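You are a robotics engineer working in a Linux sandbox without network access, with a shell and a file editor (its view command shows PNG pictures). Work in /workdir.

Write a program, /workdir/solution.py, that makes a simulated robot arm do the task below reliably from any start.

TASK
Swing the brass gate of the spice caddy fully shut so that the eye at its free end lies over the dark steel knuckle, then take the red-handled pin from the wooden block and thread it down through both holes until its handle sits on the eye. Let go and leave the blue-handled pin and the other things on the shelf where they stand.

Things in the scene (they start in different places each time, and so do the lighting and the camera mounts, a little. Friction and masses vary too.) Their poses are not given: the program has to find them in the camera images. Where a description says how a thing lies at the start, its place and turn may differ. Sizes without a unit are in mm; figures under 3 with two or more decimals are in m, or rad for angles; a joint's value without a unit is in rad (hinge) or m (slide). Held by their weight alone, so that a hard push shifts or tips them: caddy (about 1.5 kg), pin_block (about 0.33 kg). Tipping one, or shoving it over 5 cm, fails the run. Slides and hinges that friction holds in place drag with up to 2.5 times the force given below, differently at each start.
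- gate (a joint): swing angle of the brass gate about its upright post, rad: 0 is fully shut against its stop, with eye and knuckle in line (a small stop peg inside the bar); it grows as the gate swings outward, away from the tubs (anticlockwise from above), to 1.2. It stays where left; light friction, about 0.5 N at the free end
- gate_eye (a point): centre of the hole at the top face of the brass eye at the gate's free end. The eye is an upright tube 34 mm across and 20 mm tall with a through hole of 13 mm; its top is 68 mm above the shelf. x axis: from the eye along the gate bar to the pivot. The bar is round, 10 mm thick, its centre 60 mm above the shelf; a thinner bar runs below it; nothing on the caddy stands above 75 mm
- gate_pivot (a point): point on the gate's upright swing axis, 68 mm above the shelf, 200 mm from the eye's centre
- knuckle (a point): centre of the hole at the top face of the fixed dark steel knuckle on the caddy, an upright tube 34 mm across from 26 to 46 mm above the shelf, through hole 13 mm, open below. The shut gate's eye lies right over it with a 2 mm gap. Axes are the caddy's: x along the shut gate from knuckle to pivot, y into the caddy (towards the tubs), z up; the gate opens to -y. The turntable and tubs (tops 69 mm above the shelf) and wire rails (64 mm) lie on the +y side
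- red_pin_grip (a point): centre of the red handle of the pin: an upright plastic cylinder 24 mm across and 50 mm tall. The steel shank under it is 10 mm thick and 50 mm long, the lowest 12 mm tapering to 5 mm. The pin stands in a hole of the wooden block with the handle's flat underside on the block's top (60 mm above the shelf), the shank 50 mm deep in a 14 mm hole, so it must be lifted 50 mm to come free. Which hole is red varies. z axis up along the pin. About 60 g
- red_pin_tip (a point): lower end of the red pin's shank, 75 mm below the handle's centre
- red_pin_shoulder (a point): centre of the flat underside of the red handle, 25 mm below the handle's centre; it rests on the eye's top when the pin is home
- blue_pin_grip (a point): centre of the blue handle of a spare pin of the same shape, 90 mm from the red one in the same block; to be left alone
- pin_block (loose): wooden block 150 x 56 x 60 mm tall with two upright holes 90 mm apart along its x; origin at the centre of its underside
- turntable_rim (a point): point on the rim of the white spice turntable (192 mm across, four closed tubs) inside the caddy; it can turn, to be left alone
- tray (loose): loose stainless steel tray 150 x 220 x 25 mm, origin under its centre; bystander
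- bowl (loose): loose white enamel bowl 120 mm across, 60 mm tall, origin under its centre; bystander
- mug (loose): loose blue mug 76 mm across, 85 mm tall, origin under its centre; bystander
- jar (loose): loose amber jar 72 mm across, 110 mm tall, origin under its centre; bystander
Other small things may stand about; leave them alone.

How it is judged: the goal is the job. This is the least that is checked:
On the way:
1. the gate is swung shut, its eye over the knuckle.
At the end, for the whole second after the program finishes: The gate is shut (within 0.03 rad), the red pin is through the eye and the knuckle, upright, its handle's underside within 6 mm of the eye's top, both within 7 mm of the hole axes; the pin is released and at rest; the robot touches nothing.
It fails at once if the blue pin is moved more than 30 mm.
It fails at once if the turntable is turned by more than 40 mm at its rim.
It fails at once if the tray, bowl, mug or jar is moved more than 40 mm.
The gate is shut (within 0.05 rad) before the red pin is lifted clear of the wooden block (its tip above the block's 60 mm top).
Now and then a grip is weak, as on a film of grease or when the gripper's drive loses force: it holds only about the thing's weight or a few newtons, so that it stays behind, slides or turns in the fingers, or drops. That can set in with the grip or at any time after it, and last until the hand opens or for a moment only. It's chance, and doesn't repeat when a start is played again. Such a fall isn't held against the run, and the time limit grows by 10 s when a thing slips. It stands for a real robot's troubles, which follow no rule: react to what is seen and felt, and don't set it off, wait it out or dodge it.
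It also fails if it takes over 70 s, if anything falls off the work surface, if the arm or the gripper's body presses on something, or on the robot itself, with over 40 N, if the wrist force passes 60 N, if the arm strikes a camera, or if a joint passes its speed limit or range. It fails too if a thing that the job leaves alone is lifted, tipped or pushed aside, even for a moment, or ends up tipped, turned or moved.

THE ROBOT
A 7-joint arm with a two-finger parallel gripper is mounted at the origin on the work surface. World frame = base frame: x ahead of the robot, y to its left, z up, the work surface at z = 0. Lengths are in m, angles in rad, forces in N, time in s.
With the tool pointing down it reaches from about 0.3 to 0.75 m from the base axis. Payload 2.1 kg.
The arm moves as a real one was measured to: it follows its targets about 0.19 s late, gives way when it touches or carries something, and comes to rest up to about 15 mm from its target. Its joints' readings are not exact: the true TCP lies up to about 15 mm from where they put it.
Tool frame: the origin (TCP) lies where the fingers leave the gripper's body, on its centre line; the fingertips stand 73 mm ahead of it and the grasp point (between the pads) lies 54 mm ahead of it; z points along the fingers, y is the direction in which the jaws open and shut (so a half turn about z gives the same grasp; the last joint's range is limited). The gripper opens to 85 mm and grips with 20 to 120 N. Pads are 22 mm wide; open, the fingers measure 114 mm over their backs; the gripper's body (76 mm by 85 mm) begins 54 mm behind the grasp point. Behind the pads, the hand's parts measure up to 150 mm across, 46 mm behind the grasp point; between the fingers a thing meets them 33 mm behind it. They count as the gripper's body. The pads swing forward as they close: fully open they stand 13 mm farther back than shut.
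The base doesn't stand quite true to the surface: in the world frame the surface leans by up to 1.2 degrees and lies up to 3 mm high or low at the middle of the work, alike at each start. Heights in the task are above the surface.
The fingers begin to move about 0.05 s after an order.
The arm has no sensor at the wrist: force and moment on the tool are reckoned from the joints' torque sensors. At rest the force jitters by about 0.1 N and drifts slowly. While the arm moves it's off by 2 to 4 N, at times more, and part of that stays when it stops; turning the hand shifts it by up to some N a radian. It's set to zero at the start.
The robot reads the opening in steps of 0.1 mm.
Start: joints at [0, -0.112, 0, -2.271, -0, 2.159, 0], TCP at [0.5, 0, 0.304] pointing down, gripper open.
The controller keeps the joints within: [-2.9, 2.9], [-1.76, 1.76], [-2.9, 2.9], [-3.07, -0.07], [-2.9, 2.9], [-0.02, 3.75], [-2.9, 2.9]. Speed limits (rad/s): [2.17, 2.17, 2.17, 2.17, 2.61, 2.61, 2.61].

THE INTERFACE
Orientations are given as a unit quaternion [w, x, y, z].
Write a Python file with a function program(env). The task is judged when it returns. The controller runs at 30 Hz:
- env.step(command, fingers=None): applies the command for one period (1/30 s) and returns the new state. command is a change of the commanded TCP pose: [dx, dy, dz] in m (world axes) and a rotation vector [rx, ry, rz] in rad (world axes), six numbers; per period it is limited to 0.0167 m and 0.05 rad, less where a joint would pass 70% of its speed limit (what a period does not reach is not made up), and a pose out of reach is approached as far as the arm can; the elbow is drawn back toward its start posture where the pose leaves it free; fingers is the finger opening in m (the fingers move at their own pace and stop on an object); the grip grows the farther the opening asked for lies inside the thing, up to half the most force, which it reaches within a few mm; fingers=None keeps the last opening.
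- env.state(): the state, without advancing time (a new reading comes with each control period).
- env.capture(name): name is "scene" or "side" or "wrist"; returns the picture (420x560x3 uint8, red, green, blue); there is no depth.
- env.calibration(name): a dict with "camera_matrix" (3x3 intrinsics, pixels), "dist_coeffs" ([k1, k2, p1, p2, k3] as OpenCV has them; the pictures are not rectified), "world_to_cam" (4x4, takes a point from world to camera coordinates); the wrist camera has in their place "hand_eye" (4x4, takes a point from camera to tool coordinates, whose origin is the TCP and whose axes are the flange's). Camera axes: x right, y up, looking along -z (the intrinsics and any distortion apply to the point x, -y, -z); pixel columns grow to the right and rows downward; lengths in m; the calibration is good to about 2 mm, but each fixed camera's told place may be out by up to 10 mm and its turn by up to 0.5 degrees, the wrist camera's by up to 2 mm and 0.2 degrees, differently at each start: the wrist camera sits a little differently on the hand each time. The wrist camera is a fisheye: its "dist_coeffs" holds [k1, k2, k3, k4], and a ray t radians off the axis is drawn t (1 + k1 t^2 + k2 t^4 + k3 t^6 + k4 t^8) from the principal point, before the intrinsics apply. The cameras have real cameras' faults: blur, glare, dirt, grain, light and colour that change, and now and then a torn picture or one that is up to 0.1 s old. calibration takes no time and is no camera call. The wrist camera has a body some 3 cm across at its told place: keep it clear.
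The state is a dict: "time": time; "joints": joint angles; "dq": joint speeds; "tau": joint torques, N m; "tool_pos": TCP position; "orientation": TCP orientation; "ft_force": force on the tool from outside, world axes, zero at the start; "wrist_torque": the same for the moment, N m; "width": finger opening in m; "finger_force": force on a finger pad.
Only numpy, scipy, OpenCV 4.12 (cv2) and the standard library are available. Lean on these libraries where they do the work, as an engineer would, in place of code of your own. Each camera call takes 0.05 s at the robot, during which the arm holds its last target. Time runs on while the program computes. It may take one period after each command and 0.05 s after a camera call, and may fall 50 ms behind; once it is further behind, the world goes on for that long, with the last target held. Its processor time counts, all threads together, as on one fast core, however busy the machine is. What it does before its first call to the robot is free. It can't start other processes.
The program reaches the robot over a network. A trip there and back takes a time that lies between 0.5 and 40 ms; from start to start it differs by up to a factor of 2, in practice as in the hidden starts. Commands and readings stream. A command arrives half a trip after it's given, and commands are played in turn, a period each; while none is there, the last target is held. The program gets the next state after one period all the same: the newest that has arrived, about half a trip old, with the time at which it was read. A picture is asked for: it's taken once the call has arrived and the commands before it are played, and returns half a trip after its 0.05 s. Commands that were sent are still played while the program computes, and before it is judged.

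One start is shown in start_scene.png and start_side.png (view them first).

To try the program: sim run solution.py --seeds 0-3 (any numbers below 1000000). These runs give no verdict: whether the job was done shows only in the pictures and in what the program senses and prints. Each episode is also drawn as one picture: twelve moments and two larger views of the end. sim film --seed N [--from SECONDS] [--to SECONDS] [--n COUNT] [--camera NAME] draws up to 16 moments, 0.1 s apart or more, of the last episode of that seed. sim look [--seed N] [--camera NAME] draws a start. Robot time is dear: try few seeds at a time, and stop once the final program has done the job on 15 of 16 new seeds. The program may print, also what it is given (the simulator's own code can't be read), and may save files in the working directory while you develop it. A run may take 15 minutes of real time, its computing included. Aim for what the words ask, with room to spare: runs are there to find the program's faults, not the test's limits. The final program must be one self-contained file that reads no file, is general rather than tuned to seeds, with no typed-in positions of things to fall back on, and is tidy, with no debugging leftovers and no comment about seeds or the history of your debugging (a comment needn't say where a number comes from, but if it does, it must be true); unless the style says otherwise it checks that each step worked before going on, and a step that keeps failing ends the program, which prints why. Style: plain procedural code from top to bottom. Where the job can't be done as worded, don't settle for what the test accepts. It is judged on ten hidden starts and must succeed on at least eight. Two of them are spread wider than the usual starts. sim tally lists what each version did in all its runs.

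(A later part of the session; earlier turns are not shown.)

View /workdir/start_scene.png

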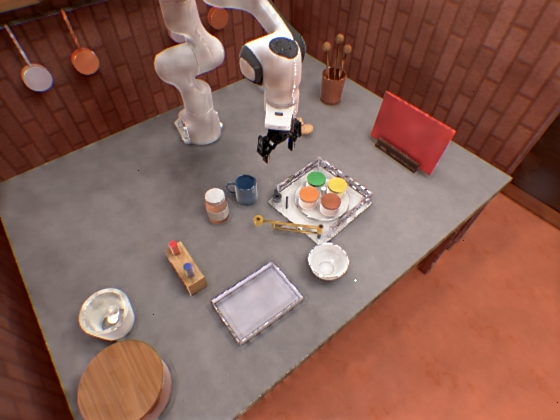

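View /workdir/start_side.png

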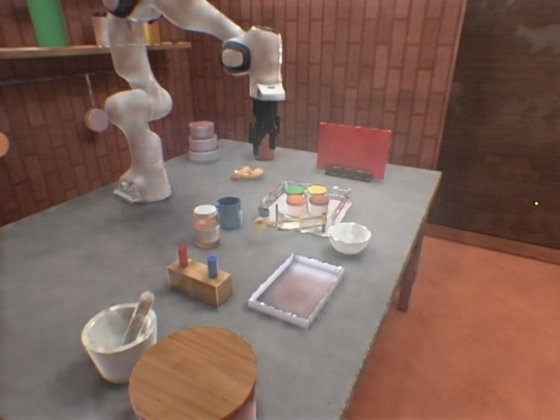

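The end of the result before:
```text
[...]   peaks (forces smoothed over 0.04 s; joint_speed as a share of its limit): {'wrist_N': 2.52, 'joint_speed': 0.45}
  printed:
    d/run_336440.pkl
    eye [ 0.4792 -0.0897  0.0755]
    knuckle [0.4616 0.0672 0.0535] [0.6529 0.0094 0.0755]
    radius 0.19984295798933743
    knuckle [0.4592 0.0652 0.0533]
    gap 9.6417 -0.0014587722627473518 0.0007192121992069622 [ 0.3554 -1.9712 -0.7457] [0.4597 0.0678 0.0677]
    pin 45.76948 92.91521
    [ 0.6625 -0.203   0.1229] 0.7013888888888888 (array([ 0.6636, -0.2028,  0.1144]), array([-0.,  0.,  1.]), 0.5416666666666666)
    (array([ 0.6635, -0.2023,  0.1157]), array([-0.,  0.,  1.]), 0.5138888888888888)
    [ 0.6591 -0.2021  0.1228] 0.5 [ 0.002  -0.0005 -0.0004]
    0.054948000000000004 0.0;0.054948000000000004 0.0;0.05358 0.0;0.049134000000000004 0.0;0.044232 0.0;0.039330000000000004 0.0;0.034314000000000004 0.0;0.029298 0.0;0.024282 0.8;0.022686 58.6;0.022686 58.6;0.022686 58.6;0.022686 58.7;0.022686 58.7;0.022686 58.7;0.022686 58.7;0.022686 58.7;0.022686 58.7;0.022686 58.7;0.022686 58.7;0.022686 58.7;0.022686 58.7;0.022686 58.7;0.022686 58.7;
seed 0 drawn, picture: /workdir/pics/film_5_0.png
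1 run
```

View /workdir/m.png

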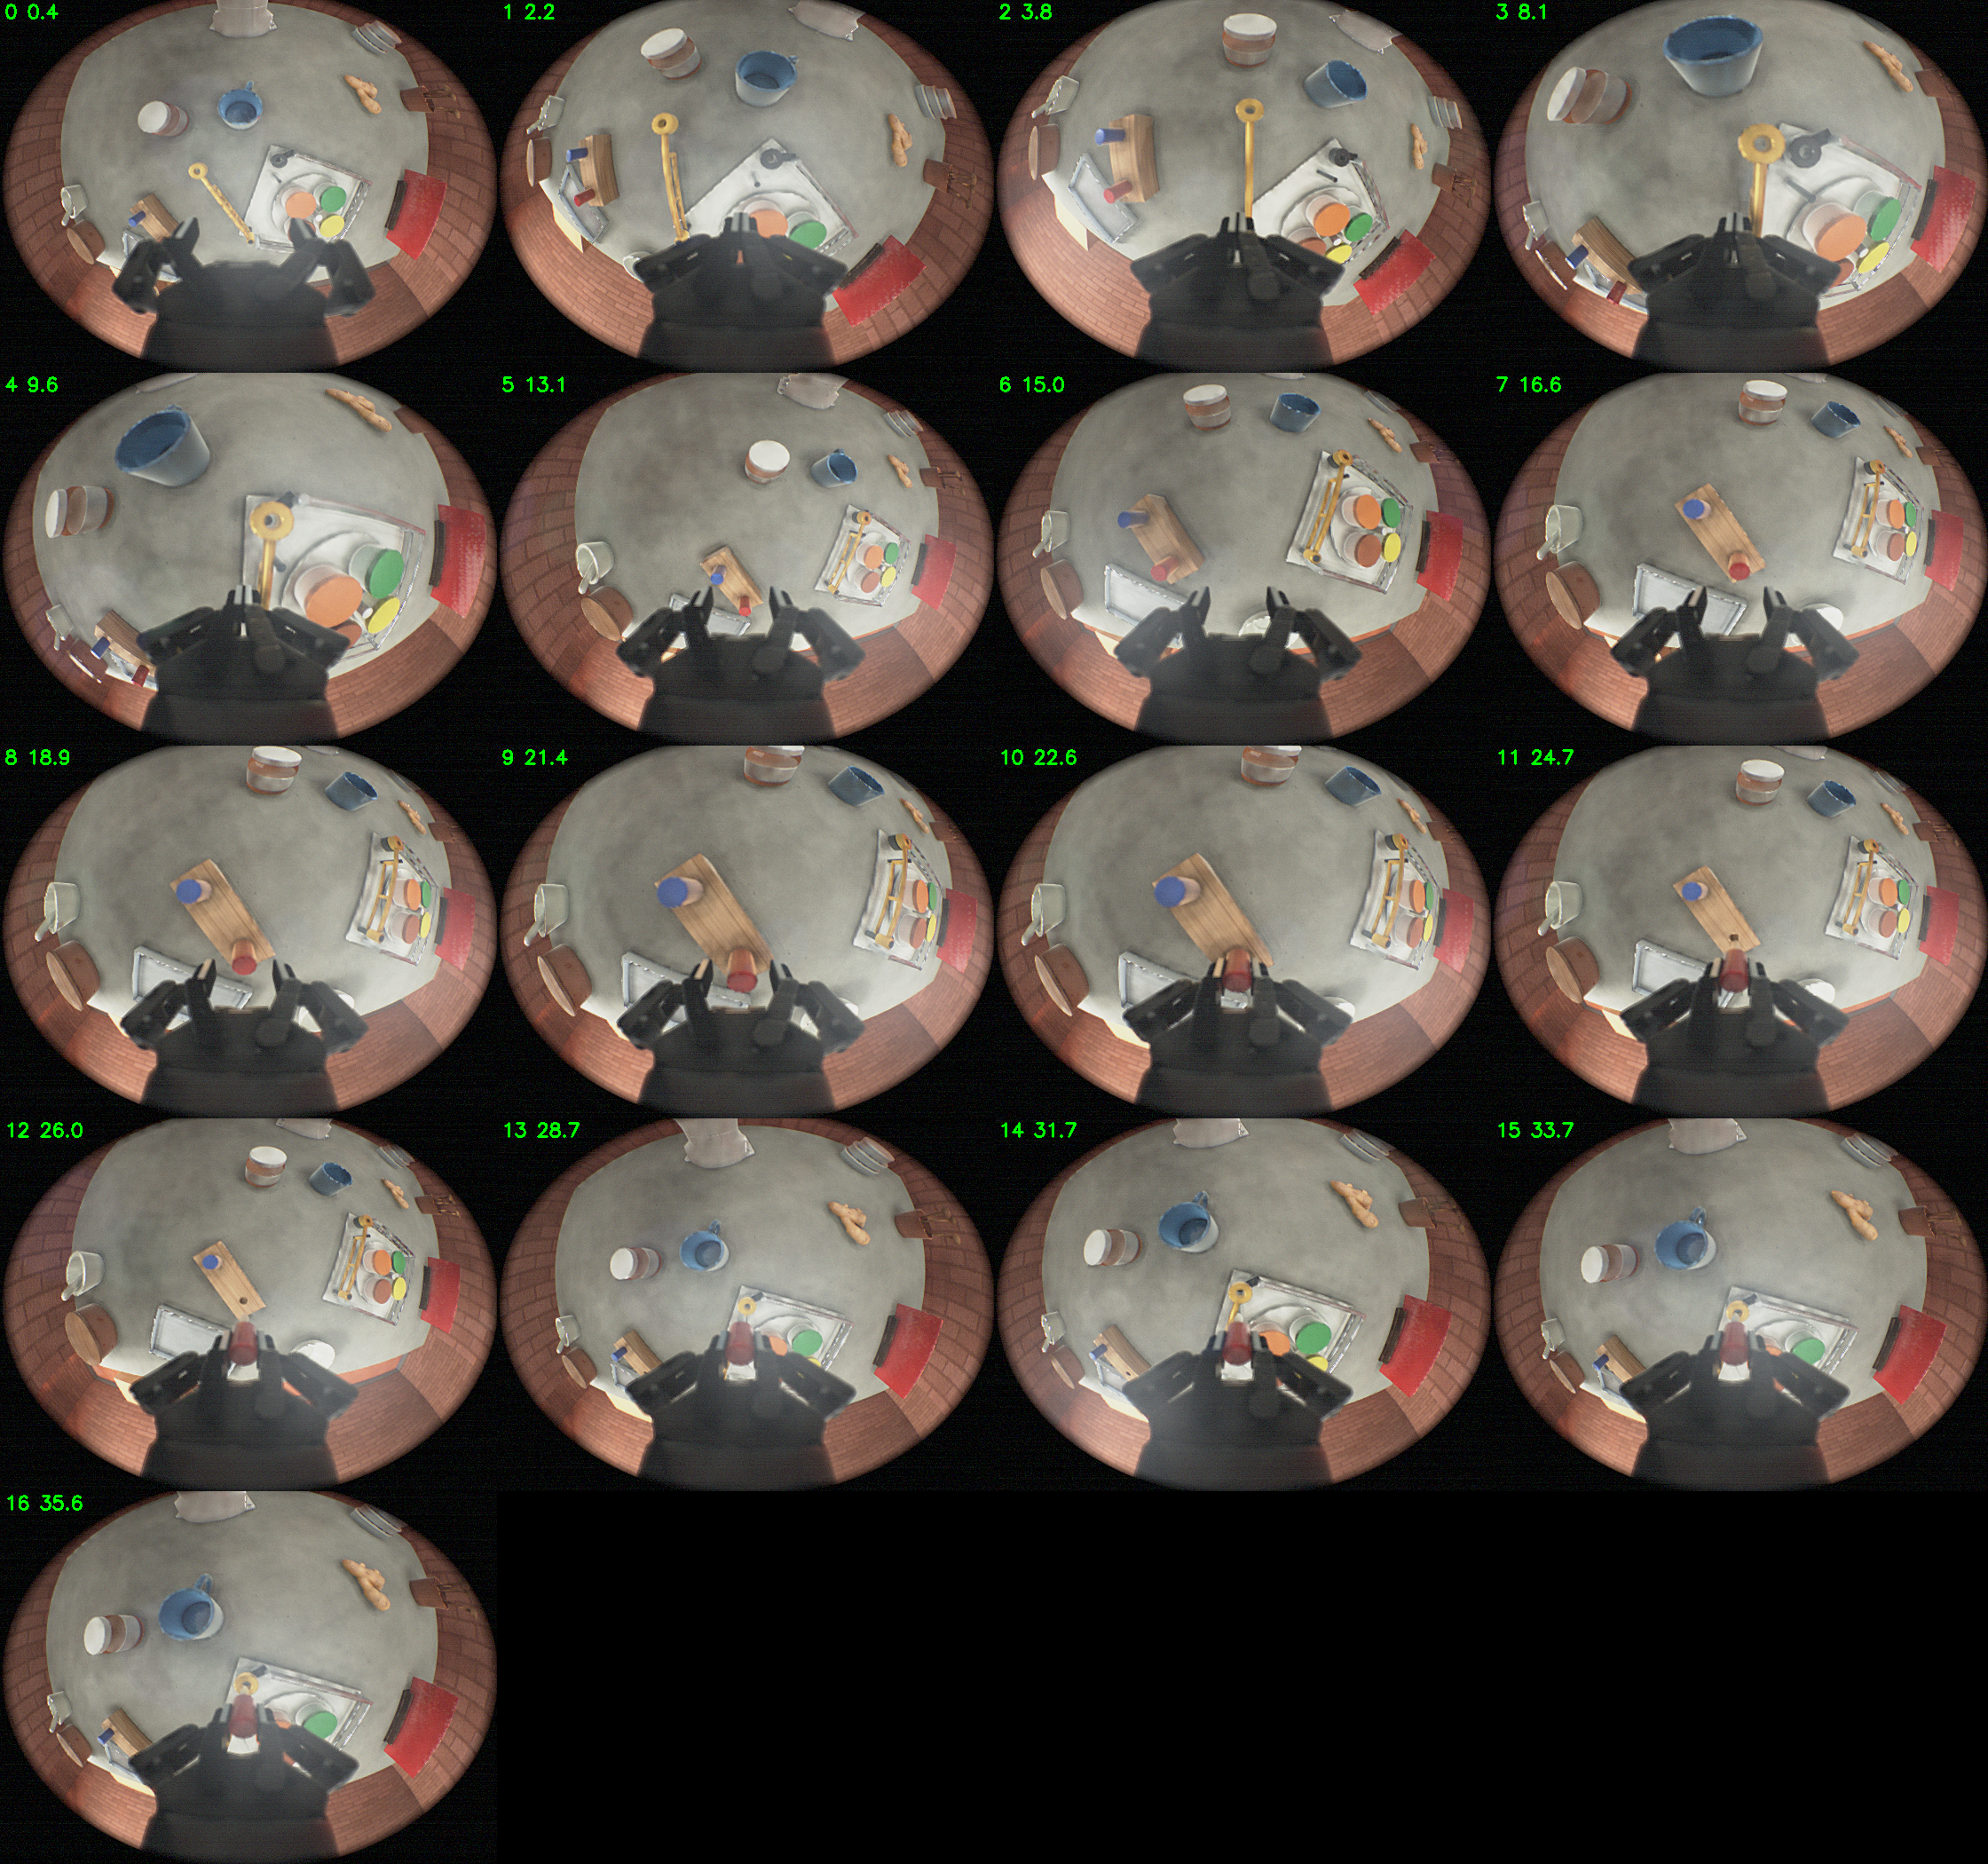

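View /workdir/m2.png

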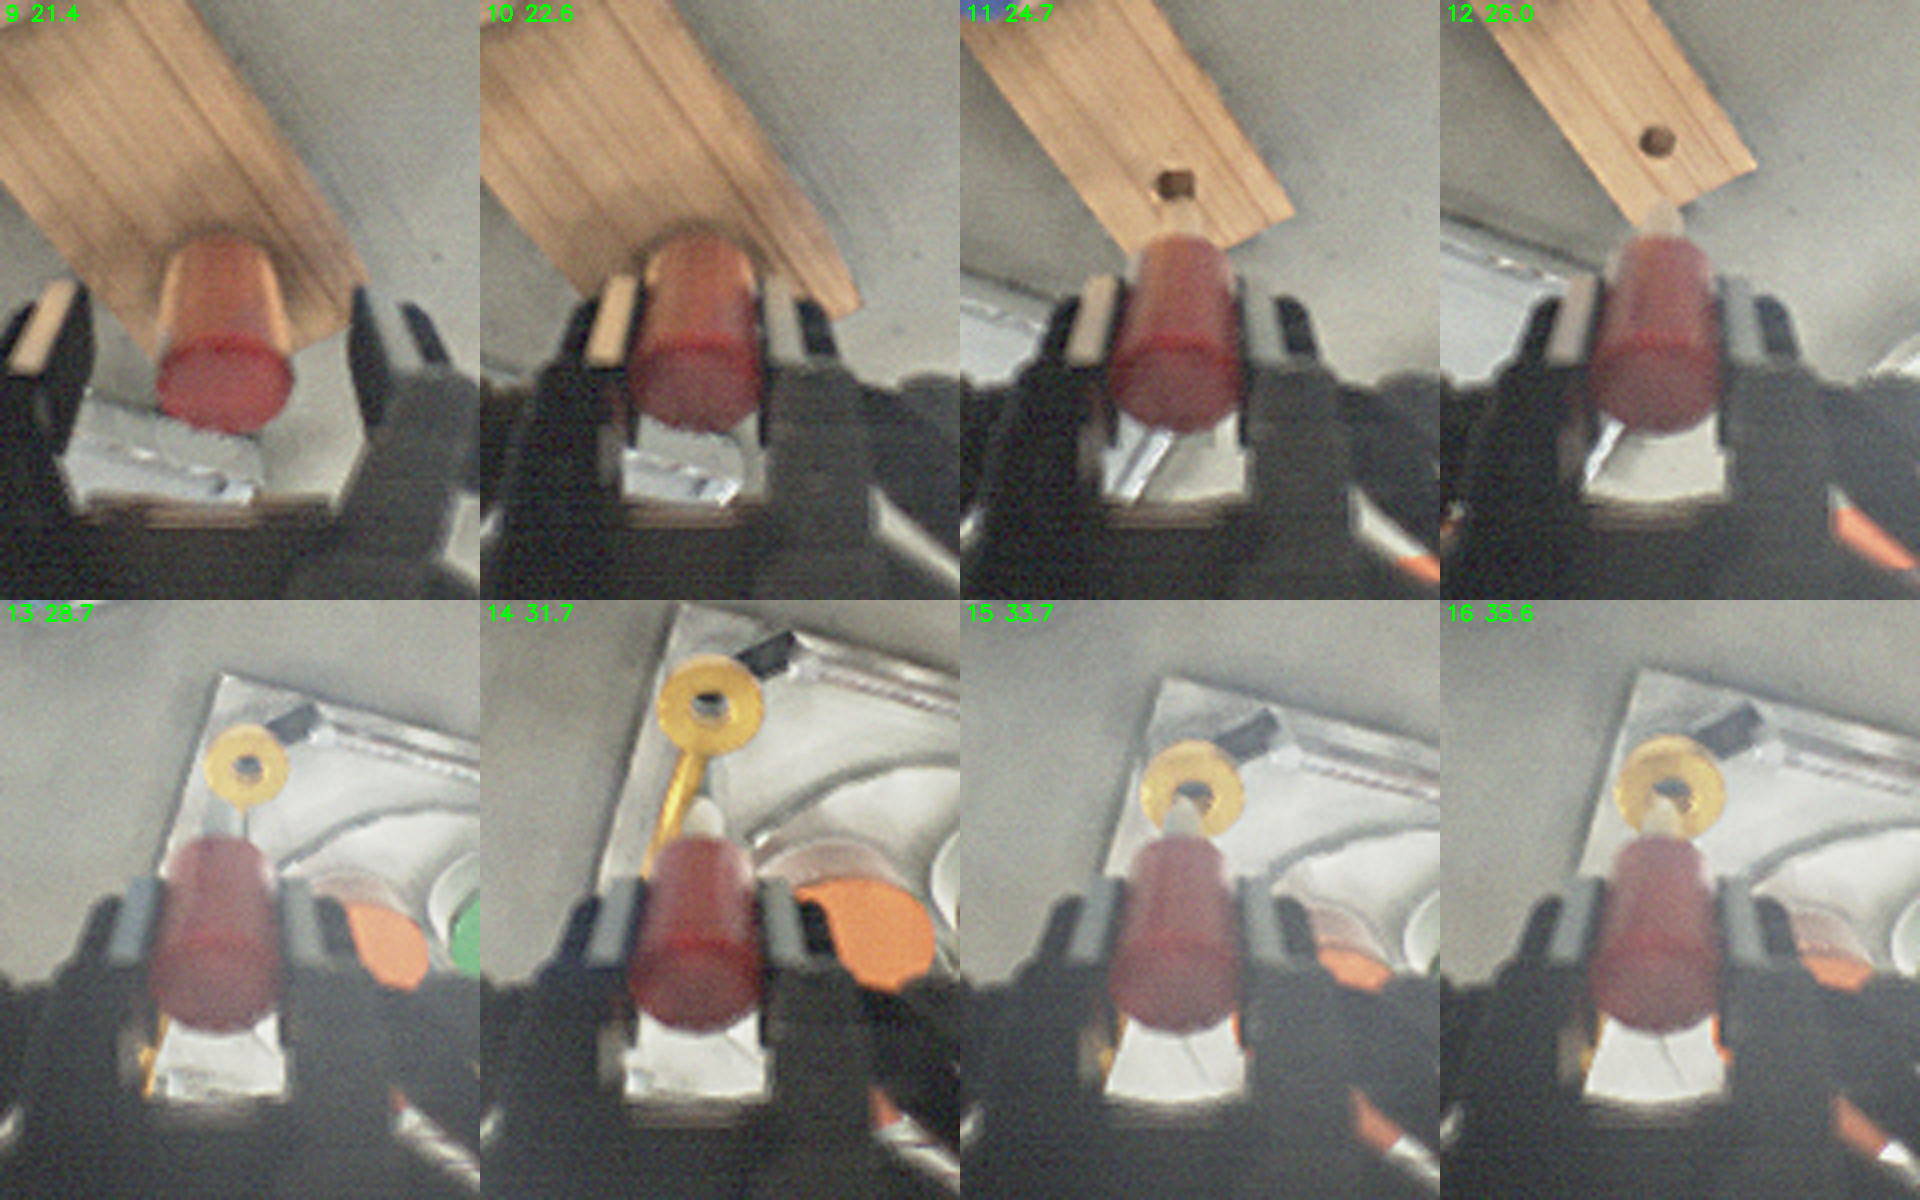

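```bash
cd /workdir; cat > t2.py <<'E'
from dev import *
cal,shots,log=pickle.load(open('d/run_336440.pkl','rb'))
V=[make_view(s[2],cal[s[0]],s[1]) for s in shots]
def rep(ids,col,p,r,l):
    for i in ids:
        v=V[i]; a=fit_cylinder([v],col,np.array(p),r,l,height_slack=.0002); b=fit_cylinder([v],col,a[0],r,l,height_slack=.05)
        print(i,'cam',v.origin,a[0],round(a[2],2),'free',b[0])
    print('all',fit_cylinder([V[i] for i in ids],col,np.array(p),r,l)[::2])
rep([0,1,2],brassness,[.4792,-.0897,.072],.017,.02)
rep([0,1,2,3],darkness,[.461,.067,.05],.017,.02)
rep([4,5,6,13,14,15,16],brassness,[.46,.0678,.072],.017,.02)
d=rays(V[7],[(1693-1491)*560/497,(508-373)*560/497]); p=V[7].origin+d*(.118-V[7].origin[2])/d[2]
rep([2,5,6,7,8,9,11,12],blueness,p,.012,.001)
rg=lambda im: im[...,0]-im[...,1]-.5*np.maximum(im[...,1]-im[...,2],0)
rep([2,5,6,7,8,9],rg,[.661,-.2025,.118],.012,.05)
for col in (redness,rg):
  for i in range(9,17):
    v=V[i]; t,a,s=fit_cylinder([v],col,v.tool_pos+v.tool_rot.apply([0,0,.038]),.012,.05,axis_slack=.1); R=v.tool_rot.inv()
    print(i,R.apply(t-v.tool_pos),R.apply(a),R.apply(t-.1*a-v.tool_pos),s,R.apply(UP))
for a,s,st in log[::6]:
    if st['time']>16: print(round(st['time'],1),a,(st['tool_pos']-a).round(4)*1000,(s-a).round(4)*1000,(tool_pose(st)[1].apply(UP)[:2]*57).round(1),st['ft_force'].round(1))
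E
python t2.py
```

```text
0 cam [0.4194 0.0045 0.3736] [ 0.4812 -0.0938  0.072 ] 0.95 free [ 0.4838 -0.0979  0.0594]
1 cam [0.4569 0.0214 0.2805] [ 0.4805 -0.0908  0.072 ] 0.91 free [ 0.4811 -0.0935  0.0668]
2 cam [ 0.5149 -0.0743  0.2771] [ 0.4775 -0.0906  0.072 ] 0.91 free [ 0.4769 -0.0908  0.0682]
all (array([ 0.4792, -0.0899,  0.0765]), 0.9137931034482759)
0 cam [0.4194 0.0045 0.3736] [0.4626 0.0638 0.05  ] 0.67 free [0.4656 0.0675 0.0306]
1 cam [0.4569 0.0214 0.2805] [0.4618 0.0679 0.05  ] 0.81 free [0.4623 0.0707 0.0366]
2 cam [ 0.5149 -0.0743  0.2771] [0.4602 0.064  0.05  ] 0.9 free [0.457  0.0723 0.0358]
3 cam [0.449  0.0084 0.1906] [0.4596 0.0668 0.05  ] 0.67 free [0.4611 0.0723 0.0381]
all (array([0.4606, 0.0663, 0.0488]), 0.5775862068965517)
4 cam [0.449  0.0508 0.1959] [0.4593 0.0673 0.072 ] 0.95 free [0.4598 0.0679 0.0669]
5 cam [ 0.4599 -0.1946  0.3725] [0.457  0.0561 0.072 ] 0.93 free [0.4566 0.0815 0.0403]
6 cam [ 0.5868 -0.0998  0.2943] [0.4614 0.0583 0.072 ] 0.91 free [0.4479 0.0752 0.0469]
13 cam [0.3811 0.0684 0.3571] [0.4629 0.0665 0.072 ] 1.0 free [0.4668 0.0664 0.0583]
14 cam [0.4086 0.0708 0.3002] [0.4622 0.0672 0.072 ] 0.95 free [0.465  0.067  0.0596]
15 cam [0.3763 0.0713 0.2996] [0.4623 0.0677 0.072 ] 0.9 free [0.466  0.0675 0.0618]
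16 cam [0.3802 0.0715 0.2857] [0.4618 0.0679 0.072 ] 1.0 free [0.4649 0.0678 0.0639]
all (array([0.4626, 0.0672, 0.067 ]), 0.6477832512315271)
2 cam [ 0.5149 -0.0743  0.2771] [ 0.5884 -0.2511  0.118 ] 1.0 free [ 0.5858 -0.245   0.1237]
5 cam [ 0.4599 -0.1946  0.3725] [ 0.5856 -0.2505  0.118 ] 1.0 free [ 0.5877 -0.2514  0.1138]
6 cam [ 0.5868 -0.0998  0.2943] [ 0.5845 -0.2523  0.118 ] 1.0 free [ 0.5844 -0.2503  0.1203]
7 cam [ 0.5888 -0.1987  0.2913] [ 0.5825 -0.2501  0.118 ] 1.0 free [ 0.5825 -0.2507  0.116 ]
8 cam [ 0.5794 -0.1982  0.2576] [ 0.5823 -0.2498  0.118 ] 1.0 free [ 0.5824 -0.25    0.1173]
9 cam [ 0.5798 -0.1983  0.227 ] [ 0.5824 -0.2492  0.118 ] 1.0 free [ 0.5824 -0.2485  0.1195]
11 cam [ 0.5782 -0.1972  0.3034] [ 0.5828 -0.2504  0.118 ] 1.0 free [ 0.5828 -0.2511  0.1156]
12 cam [ 0.5794 -0.1975  0.3562] [ 0.5828 -0.2515  0.118 ] 1.0 free [ 0.5829 -0.2524  0.1144]
all (array([ 0.5829, -0.249 ,  0.1214]), 0.8385416666666666)
2 cam [ 0.5149 -0.0743  0.2771] [ 0.6705 -0.2046  0.118 ] 0.92 free [ 0.6733 -0.207   0.1147]
5 cam [ 0.4599 -0.1946  0.3725] [ 0.6653 -0.2037  0.118 ] 0.5 free [ 0.6719 -0.204   0.1096]
6 cam [ 0.5868 -0.0998  0.2943] [ 0.6646 -0.2059  0.118 ] 0.85 free [ 0.6682 -0.2109  0.1094]
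7 cam [ 0.5888 -0.1987  0.2913] [ 0.662  -0.2027  0.118 ] 0.54 free [ 0.6666 -0.203   0.1073]
8 cam [ 0.5794 -0.1982  0.2576] [ 0.6621 -0.2022  0.118 ] 0.62 free [ 0.6649 -0.2024  0.1132]
9 cam [ 0.5798 -0.1983  0.227 ] [ 0.6628 -0.2014  0.118 ] 0.58 free [ 0.6644 -0.2014  0.1159]
all (array([ 0.6615, -0.2021,  0.1207]), 0.5208333333333334)
9 [ 0.0016 -0.0014  0.0407] [ 0.0047 -0.0593 -0.9982] [0.0011 0.0045 0.1405] 0.5694444444444444 [ 0.0064 -0.0008 -1.    ]
10 [-0.0016  0.0005  0.0379] [-0.0219  0.008  -0.9997] [ 0.0005 -0.0003  0.1379] 0.8055555555555556 [ 0.0077 -0.0006 -1.    ]
11 [0.0016 0.0002 0.0411] [ 0.0022  0.0023 -1.    ] [ 0.0013 -0.      0.1411] 0.875 [ 0.0014 -0.0044 -1.    ]
12 [0.0013 0.0005 0.0403] [-0.0026  0.0113 -0.9999] [ 0.0015 -0.0006  0.1403] 0.875 [ 0.0022 -0.0038 -1.    ]
13 [0.0022 0.0002 0.0415] [ 0.0155 -0.0145 -0.9998] [0.0006 0.0016 0.1415] 0.9722222222222222 [-0.0387  0.0144 -0.9991]
14 [0.0008 0.0001 0.0406] [-0.01   -0.0046 -0.9999] [0.0018 0.0005 0.1406] 0.9166666666666666 [ 0.0009  0.0001 -1.    ]
15 [ 0.0015 -0.0001  0.0406] [ 0.0099 -0.0201 -0.9997] [0.0005 0.0019 0.1406] 0.8888888888888888 [ 0.0014  0.0032 -1.    ]
16 [0.002  0.0002 0.0413] [ 0.0109 -0.0097 -0.9999] [0.0009 0.0011 0.1413] 0.9583333333333334 [ 0.0077  0.     -1.    ]
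9 [ 0.0014 -0.0013  0.0409] [-0.0111 -0.024  -0.9997] [0.0025 0.0011 0.1409] 0.5833333333333334 [ 0.0064 -0.0008 -1.    ]
10 [0.0015 0.0002 0.0413] [ 0.009  -0.0022 -1.    ] [0.0006 0.0005 0.1413] 0.9583333333333334 [ 0.0077 -0.0006 -1.    ]
11 [0.0016 0.0002 0.0417] [-0.003   0.0025 -1.    ] [ 0.0019 -0.      0.1417] 0.9166666666666666 [ 0.0014 -0.0044 -1.    ]
12 [0.0015 0.0005 0.0411] [-0.0013  0.0072 -1.    ] [ 0.0016 -0.0002  0.1411] 0.9444444444444444 [ 0.0022 -0.0038 -1.    ]
13 [0.002  0.0003 0.0419] [ 0.0107 -0.0106 -0.9999] [0.0009 0.0014 0.1419] 0.9861111111111112 [-0.0387  0.0144 -0.9991]
14 [0.0009 0.0001 0.0412] [-0.0183 -0.0027 -0.9998] [0.0027 0.0004 0.1411] 0.9166666666666666 [ 0.0009  0.0001 -1.    ]
15 [ 0.0009 -0.0001  0.0404] [-0.0019 -0.0211 -0.9998] [0.0011 0.002  0.1404] 0.9722222222222222 [ 0.0014  0.0032 -1.    ]
16 [0.0015 0.0002 0.0413] [-0.0021 -0.0067 -1.    ] [0.0017 0.0009 0.1413] 0.9722222222222222 [ 0.0077  0.     -1.    ]
16.1 [ 0.6759 -0.2026  0.2203] [-5.8 -3.1  2.7] [-4.5 -0.6  1.9] [ 0.6 -1. ] [-1.5  1.  -0.7]
16.6 [ 0.6758 -0.2026  0.2201] [-5.5 -2.6  3.1] [-4.1 -0.3  1.5] [ 0.6 -1. ] [-1.3  0.5 -0.6]
16.8 [ 0.6727 -0.2027  0.2123] [-2.4 -2.  10.4] [-1.7  1.5 -0.6] [ 0.5 -0.9] [-1.1  0.1 -1.3]
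17.0 [ 0.6674 -0.2028  0.1991] [ 2.4  0.3 16.9] [ 0.7  2.4 -2.8] [ 0.  -0.7] [-0.  -0.5  0.4]
17.2 [ 0.6632 -0.2029  0.1886] [ 4.4  2.  13.1] [ 1.8  1.7 -5.1] [-1.  -0.2] [-0.6  1.  -1.2]
17.4 [ 0.6625 -0.203   0.1869] [3.2 1.  1. ] [ 0.9  0.5 -6.2] [-1.4  0.1] [ 0.  -1.  -0.7]
17.6 [ 0.6625 -0.203   0.1869] [ 2.5 -1.2 -4.6] [-0.9  0.4 -4.5] [-0.9  0.2] [-1.8 -0.4 -2.3]
17.8 [ 0.6625 -0.203   0.1869] [ 3.4 -2.4 -5.7] [-3.   1.8 -2.1] [-0.3  0.2] [-2.4  1.5 -0.6]
18.0 [ 0.6625 -0.203   0.1869] [ 3.1 -1.4 -4.9] [-5.4  3.3  0.3] [-0.   0.1] [-1.   0.4  0. ]
18.2 [ 0.6625 -0.203   0.1869] [ 1.   0.3 -2.1] [-7.   3.8  2.6] [0.1 0.2] [-0.2  0.7 -1.9]
18.4 [ 0.6625 -0.203   0.1869] [-1.   1.1  0.8] [-7.1  3.3  3.2] [0.2 0.2] [-0.1 -0.9 -0.9]
18.6 [ 0.6625 -0.203   0.1869] [-1.7  1.1  2.1] [-6.7  2.9  2.8] [0.2 0.1] [ 0.3 -0.8  0. ]
19.0 [ 0.6623 -0.2029  0.1851] [-1.8  0.7  3.6] [-5.7  2.5  1.9] [0.2 0.2] [-0.1 -0.5 -0.8]
19.2 [ 0.6614 -0.2027  0.1776] [-1.4  0.5 10.3] [-4.2  2.   0.5] [0.1 0.2] [-0.3  0.8 -0.3]
19.4 [ 0.6602 -0.2024  0.1681] [-1.8  0.7 15.2] [-2.4  1.4 -1.9] [0.1 0.2] [-0.5  0.6 -0.4]
19.6 [ 0.6593 -0.2021  0.1606] [-1.6  0.6 12. ] [-0.3  0.6 -4.3] [0.1 0.2] [-0.5  1.6  1.1]
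19.8 [ 0.6591 -0.2021  0.1588] [-1.   0.4  2.2] [ 1.1  0.2 -6.2] [-0.   0.2] [-0.7  0.5 -0.6]
20.0 [ 0.6591 -0.2021  0.1588] [-0.9  0.4 -3.5] [ 1.8 -0.1 -5.1] [-0.1  0.2] [-0.8  1.2  0.5]
20.2 [ 0.6591 -0.2021  0.1588] [-0.7  0.3 -3.7] [ 2.4 -0.4 -2.7] [-0.   0.2] [-0.7  1.3  0.5]
20.4 [ 0.6591 -0.2021  0.1588] [-0.1  0.1 -2.9] [ 2.9 -0.5 -0.4] [0.  0.1] [ 0.2  0.3 -0.3]
20.6 [ 0.6591 -0.2021  0.1588] [ 1.1 -0.3 -1.4] [ 2.6 -0.5  1.3] [0.2 0.1] [ 0.3  0.7 -1.5]
20.8 [ 0.6591 -0.2021  0.1588] [ 1.9 -0.5 -0.5] [ 1.5 -0.2  2. ] [0.4 0.1] [-0.3  0.8 -0.2]
21.0 [ 0.6591 -0.2021  0.1588] [ 2.  -0.5 -0.4] [0.5 0.  2.2] [0.4 0. ] [-0.4  0.9 -0.5]
21.5 [ 0.6591 -0.2021  0.1588] [ 2.  -0.5 -0.5] [0.5 0.  2.2] [0.4 0.1] [-0.6  1.1 -0.5]
21.7 [ 0.6591 -0.2021  0.1588] [ 2.2 -0.5  0. ] [0.5 0.  2.2] [0.4 0. ] [0.3 0.2 0. ]
21.9 [ 0.6591 -0.2021  0.1588] [ 2.3 -0.6  0.4] [0.5 0.  2.2] [0.4 0. ] [-0.5  0.8 -1.2]
22.1 [ 0.6591 -0.2021  0.1588] [ 2.3 -0.5  0.4] [0.5 0.  2.2] [0.4 0. ] [-0.9  1.1 -0.8]
22.6 [ 0.6591 -0.2021  0.1588] [ 2.3 -0.5  0.4] [0.5 0.  2.2] [0.4 0. ] [-0.6  1.1 -1.2]
22.8 [ 0.6591 -0.2021  0.1622] [ 2.3 -0.6 -2.9] [-1.1  0.4  1.9] [0.4 0. ] [-0.4  1.1 -1.6]
22.9 [ 0.6591 -0.2021  0.171 ] [  2.4  -0.6 -11.4] [-2.8  0.8  2.2] [0.5 0. ] [-0.6  0.9 -1.4]
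23.1 [ 0.6591 -0.2021  0.1834] [  3.2  -0.8 -18. ] [-4.7  1.4  4.5] [ 0.8 -0.1] [-0.8  0.3 -3.7]
23.4 [ 0.6591 -0.2021  0.1975] [  1.8  -0.3 -18.2] [-6.7  1.8  6.9] [ 0.7 -0. ] [-0.4  0.6 -2.3]
23.6 [ 0.6591 -0.2021  0.2115] [ -0.6   0.5 -14.2] [-7.2  1.8  8.6] [0.5 0.1] [ 0.5 -0.3 -1.5]
23.8 [ 0.6591 -0.2021  0.2234] [-2.5  1.2 -9.4] [-6.1  1.2  7.9] [0.2 0.2] [-1.2  0.8 -2.5]
23.9 [ 0.6591 -0.2021  0.2315] [-2.3  1.2 -5.4] [-4.2  0.3  5.9] [0.1 0.3] [-1.1  1.3 -2.9]
24.1 [ 0.6591 -0.2021  0.2338] [-0.7  0.8 -1.5] [-3.2 -0.4  4.6] [0.1 0.3] [ 0.3  0.6 -2.2]
24.4 [ 0.6591 -0.2021  0.2338] [0.  0.6 0.5] [-3.2 -0.4  4.6] [0.1 0.2] [ 0.6 -0.7 -1.6]
24.8 [ 0.6591 -0.2021  0.2397] [-0.   0.6 -5.4] [-3.2 -0.6  4.4] [0.1 0.3] [-0.1 -0.2 -1.4]
25.0 [ 0.6591 -0.2021  0.2693] [  0.3   0.5 -31.7] [-3.2 -0.8  4.2] [-0.1  0.3] [ 0.4 -0.5 -3.2]
25.2 [ 0.6591 -0.2021  0.2838] [  1.6   0.2 -22.8] [-3.2 -0.8  4.2] [-0.3  0.3] [-2.3  0.9 -2.4]
25.4 [ 0.6591 -0.2021  0.2838] [1.9 0.3 1.4] [-3.2 -0.8  4.2] [0.2 0.2] [ 0.9 -0.6 -0.3]
25.6 [ 0.6591 -0.2021  0.2838] [1.4 0.3 3.5] [-3.2 -0.8  4.2] [0.1 0.2] [-0.3 -0.1 -1.1]
26.1 [ 0.6563 -0.1983  0.2838] [ 4.1 -3.4  3.5] [-3.6 -0.9  3. ] [0.1 0.2] [-0.4  0.  -0.3]
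26.3 [ 0.6365 -0.1716  0.2838] [ 22.9 -28.8   1.9] [-4.1 -1.1  1.8] [-0.1  0.3] [-0.1 -1.1 -1.2]
26.5 [ 0.603  -0.1267  0.2838] [ 43.8 -54.5  -4.3] [-4.1 -1.1  1.8] [-1.4  0.9] [ 0.5 -2.2 -2.7]
26.7 [ 0.5625 -0.0723  0.2838] [ 60.2 -63.5  -4.2] [-4.1 -1.1  1.8] [-1.8  1.1] [-0.1  0.2 -0.6]
26.9 [ 0.5215 -0.0171  0.2838] [ 63.6 -59.5  -1.6] [-4.1 -1.1  1.8] [-2.2  1.1] [-1.1 -0.5 -2. ]
27.1 [0.4864 0.03   0.2838] [ 54.3 -48.6  -0.4] [-4.1 -1.1  1.8] [-2.6  0.6] [-0.5 -0.1 -2.2]
27.3 [0.4638 0.0603 0.2838] [ 35.8 -31.5  -0.1] [-4.1 -1.1  1.8] [-2.7 -0.5] [ 0.4  0.3 -2.2]
27.5 [0.4589 0.0668 0.2838] [11.9 -8.2  0.3] [-4.1 -1.1  1.8] [-2.6 -1. ] [-2.5  1.2 -0.9]
27.7 [0.4589 0.0668 0.2838] [ 1.  -1.6  1.1] [-4.1 -1.1  1.8] [-2.3 -1.2] [-1.3  0.9 -2.3]
27.9 [0.4589 0.0668 0.2838] [ 0.4 -3.9  0.9] [-4.1 -1.1  1.8] [-2.2 -1.2] [-1.6  0.9 -1.7]
28.1 [0.4589 0.0668 0.2838] [ 0.5 -4.6  1. ] [-4.1 -1.1  1.8] [-2.2 -1.1] [-1.8  0.8 -1.5]
28.3 [0.4589 0.0668 0.2838] [ 0.4 -4.1  1.1] [-4.1 -1.1  1.8] [-2.2 -1. ] [-1.9  0.9 -1.8]
28.7 [0.4593 0.0668 0.2832] [-0.1 -3.7  1.8] [-4.1 -0.7  1.6] [-2.2 -0.8] [-0.3  0.8 -1.6]
28.9 [0.4724 0.0668 0.2602] [-12.3  -3.4  24.2] [-4.3  0.9  1.1] [-1.8 -0.8] [-0.7  0.3 -0.6]
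29.1 [0.4875 0.0668 0.2338] [-21.   -2.   37.2] [-4.3  0.9  1.1] [-0.6 -0.4] [-1.9  0.1  1. ]
29.3 [0.4889 0.0668 0.2313] [-12.8  -1.8  10.9] [-3.1  1.5 -0.1] [-0.7  0.1] [-0.5  0.8 -1.4]
29.5 [0.4889 0.0668 0.2313] [-8.2 -1.5 -3. ] [-0.7  2.9 -1. ] [-1.2  0.3] [-1.7  0.1 -1.2]
29.7 [0.4889 0.0668 0.2313] [-4.6  0.7 -1.9] [1.7 3.4 1.2] [-0.8  0.4] [-0.3  0.4 -2.5]
29.9 [0.4889 0.0668 0.2313] [-1.8  2.3  0.6] [3.9 2.2 1.7] [-0.3  0.4] [-1.8  1.4 -1.7]
30.1 [0.4889 0.0668 0.2313] [-0.1  1.2  1.9] [4.6 0.7 0.8] [0.  0.3] [-1.1  0.6 -1.3]
30.3 [0.4889 0.0668 0.2313] [ 0.5 -0.5  1.9] [ 4.5  0.4 -0.6] [0.1 0.1] [-0.5  1.  -0.9]
30.5 [0.4889 0.0668 0.2313] [ 0.7 -1.   0.9] [ 4.4  0.6 -1.1] [0.1 0. ] [ 0.3  0.6 -1. ]
30.7 [0.4889 0.0668 0.2313] [ 0.6 -0.6  0. ] [ 4.4  0.6 -1.1] [ 0.1 -0. ] [-0.   0.8 -0.4]
30.9 [0.4889 0.0668 0.2313] [ 0.6 -0.5 -0. ] [ 4.4  0.6 -1.1] [ 0.1 -0. ] [-0.2  0.6 -0. ]
31.1 [0.4889 0.0668 0.2313] [ 0.6 -0.6 -0.1] [ 4.4  0.6 -1.1] [ 0. -0.] [-0.1  0.5 -0.2]
31.3 [0.4889 0.0668 0.2313] [ 0.6 -0.6 -0.1] [ 4.4  0.6 -1.1] [ 0.1 -0. ] [ 0.   0.6 -0.2]
31.8 [0.4842 0.0668 0.2313] [ 5.3 -0.5 -0.1] [ 4.1  0.8 -1.1] [ 0.1 -0. ] [ 0.   0.6 -0.1]
32.0 [0.4636 0.0668 0.2313] [25.3 -0.  -0.6] [ 3.8  1.  -1. ] [-0. -0.] [ 0.8  0.1 -0.3]
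32.2 [0.4589 0.0668 0.2313] [19.4  1.3 -5.3] [2.2 0.6 0.4] [-0.6 -0.2] [-1.1 -0.3 -0.5]
32.4 [0.4589 0.0668 0.2313] [ 9.5  1.3 -4.3] [-0.2 -0.4  2.8] [-0.5 -0.2] [-1.   1.6 -0.8]
32.6 [0.4589 0.0668 0.2313] [ 6.1 -0.3 -0.2] [-2.6 -0.9  4.4] [-0.1 -0.2] [ 0.  -0.5 -2.1]
32.8 [0.4589 0.0668 0.2313] [ 3.6 -1.4  1.8] [-5.  -0.2  3.9] [ 0.1 -0.2] [-0.5  0.   0.1]
33.0 [0.4589 0.0668 0.2313] [ 1.  -1.   1.5] [-6.8  0.7  2.5] [ 0.2 -0.2] [-1.7 -0.1 -0.3]
33.2 [0.4589 0.0668 0.2313] [-1.1 -0.2  0.1] [-7.   1.   2.1] [ 0.1 -0.2] [-0.3  1.  -0.4]
33.4 [0.4589 0.0668 0.2313] [-1.7  0.  -0.6] [-7.   1.   2.1] [ 0.1 -0.2] [ 0.5  0.7 -0.4]
33.8 [0.4589 0.0668 0.2263] [-1.7 -0.1  4.3] [-6.2  1.   2.3] [ 0.1 -0.2] [ 0.3  0.8 -0.7]
34.0 [0.4589 0.0668 0.2173] [-1.9 -0.3 11.9] [-5.   1.1  2.4] [ 0.4 -0.1] [-0.5  0.1 -0.4]
34.2 [0.4589 0.0668 0.2173] [-3.8 -0.8  6.3] [-3.   1.5  0. ] [ 0.5 -0.1] [-1.3  0.  -1.5]
34.4 [0.4589 0.0668 0.2173] [-3.7 -0.9  2.5] [-0.6  2.1 -2.3] [ 0.3 -0.1] [ 0.5 -1.  -0.6]
34.6 [0.4589 0.0668 0.2173] [-3.5 -0.7 -0.5] [ 1.8  2.7 -3.2] [ 0.2 -0.1] [-0.2  0.6  0.3]
34.8 [0.4589 0.0668 0.2173] [-2.7 -0.5 -2.2] [ 4.1  3.2 -2.2] [ 0.1 -0.1] [-0.6  0.2  0.5]
35.0 [0.4589 0.0668 0.2173] [ 0.  -0.1 -1.5] [ 5.3  3.4 -0.7] [ 0.2 -0. ] [-1.2  1.1 -2. ]
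35.2 [0.4589 0.0668 0.2173] [ 2.3  0.2 -0.3] [ 4.5  3.3 -0.1] [ 0.4 -0. ] [-1.4  0.3 -2.2]
```

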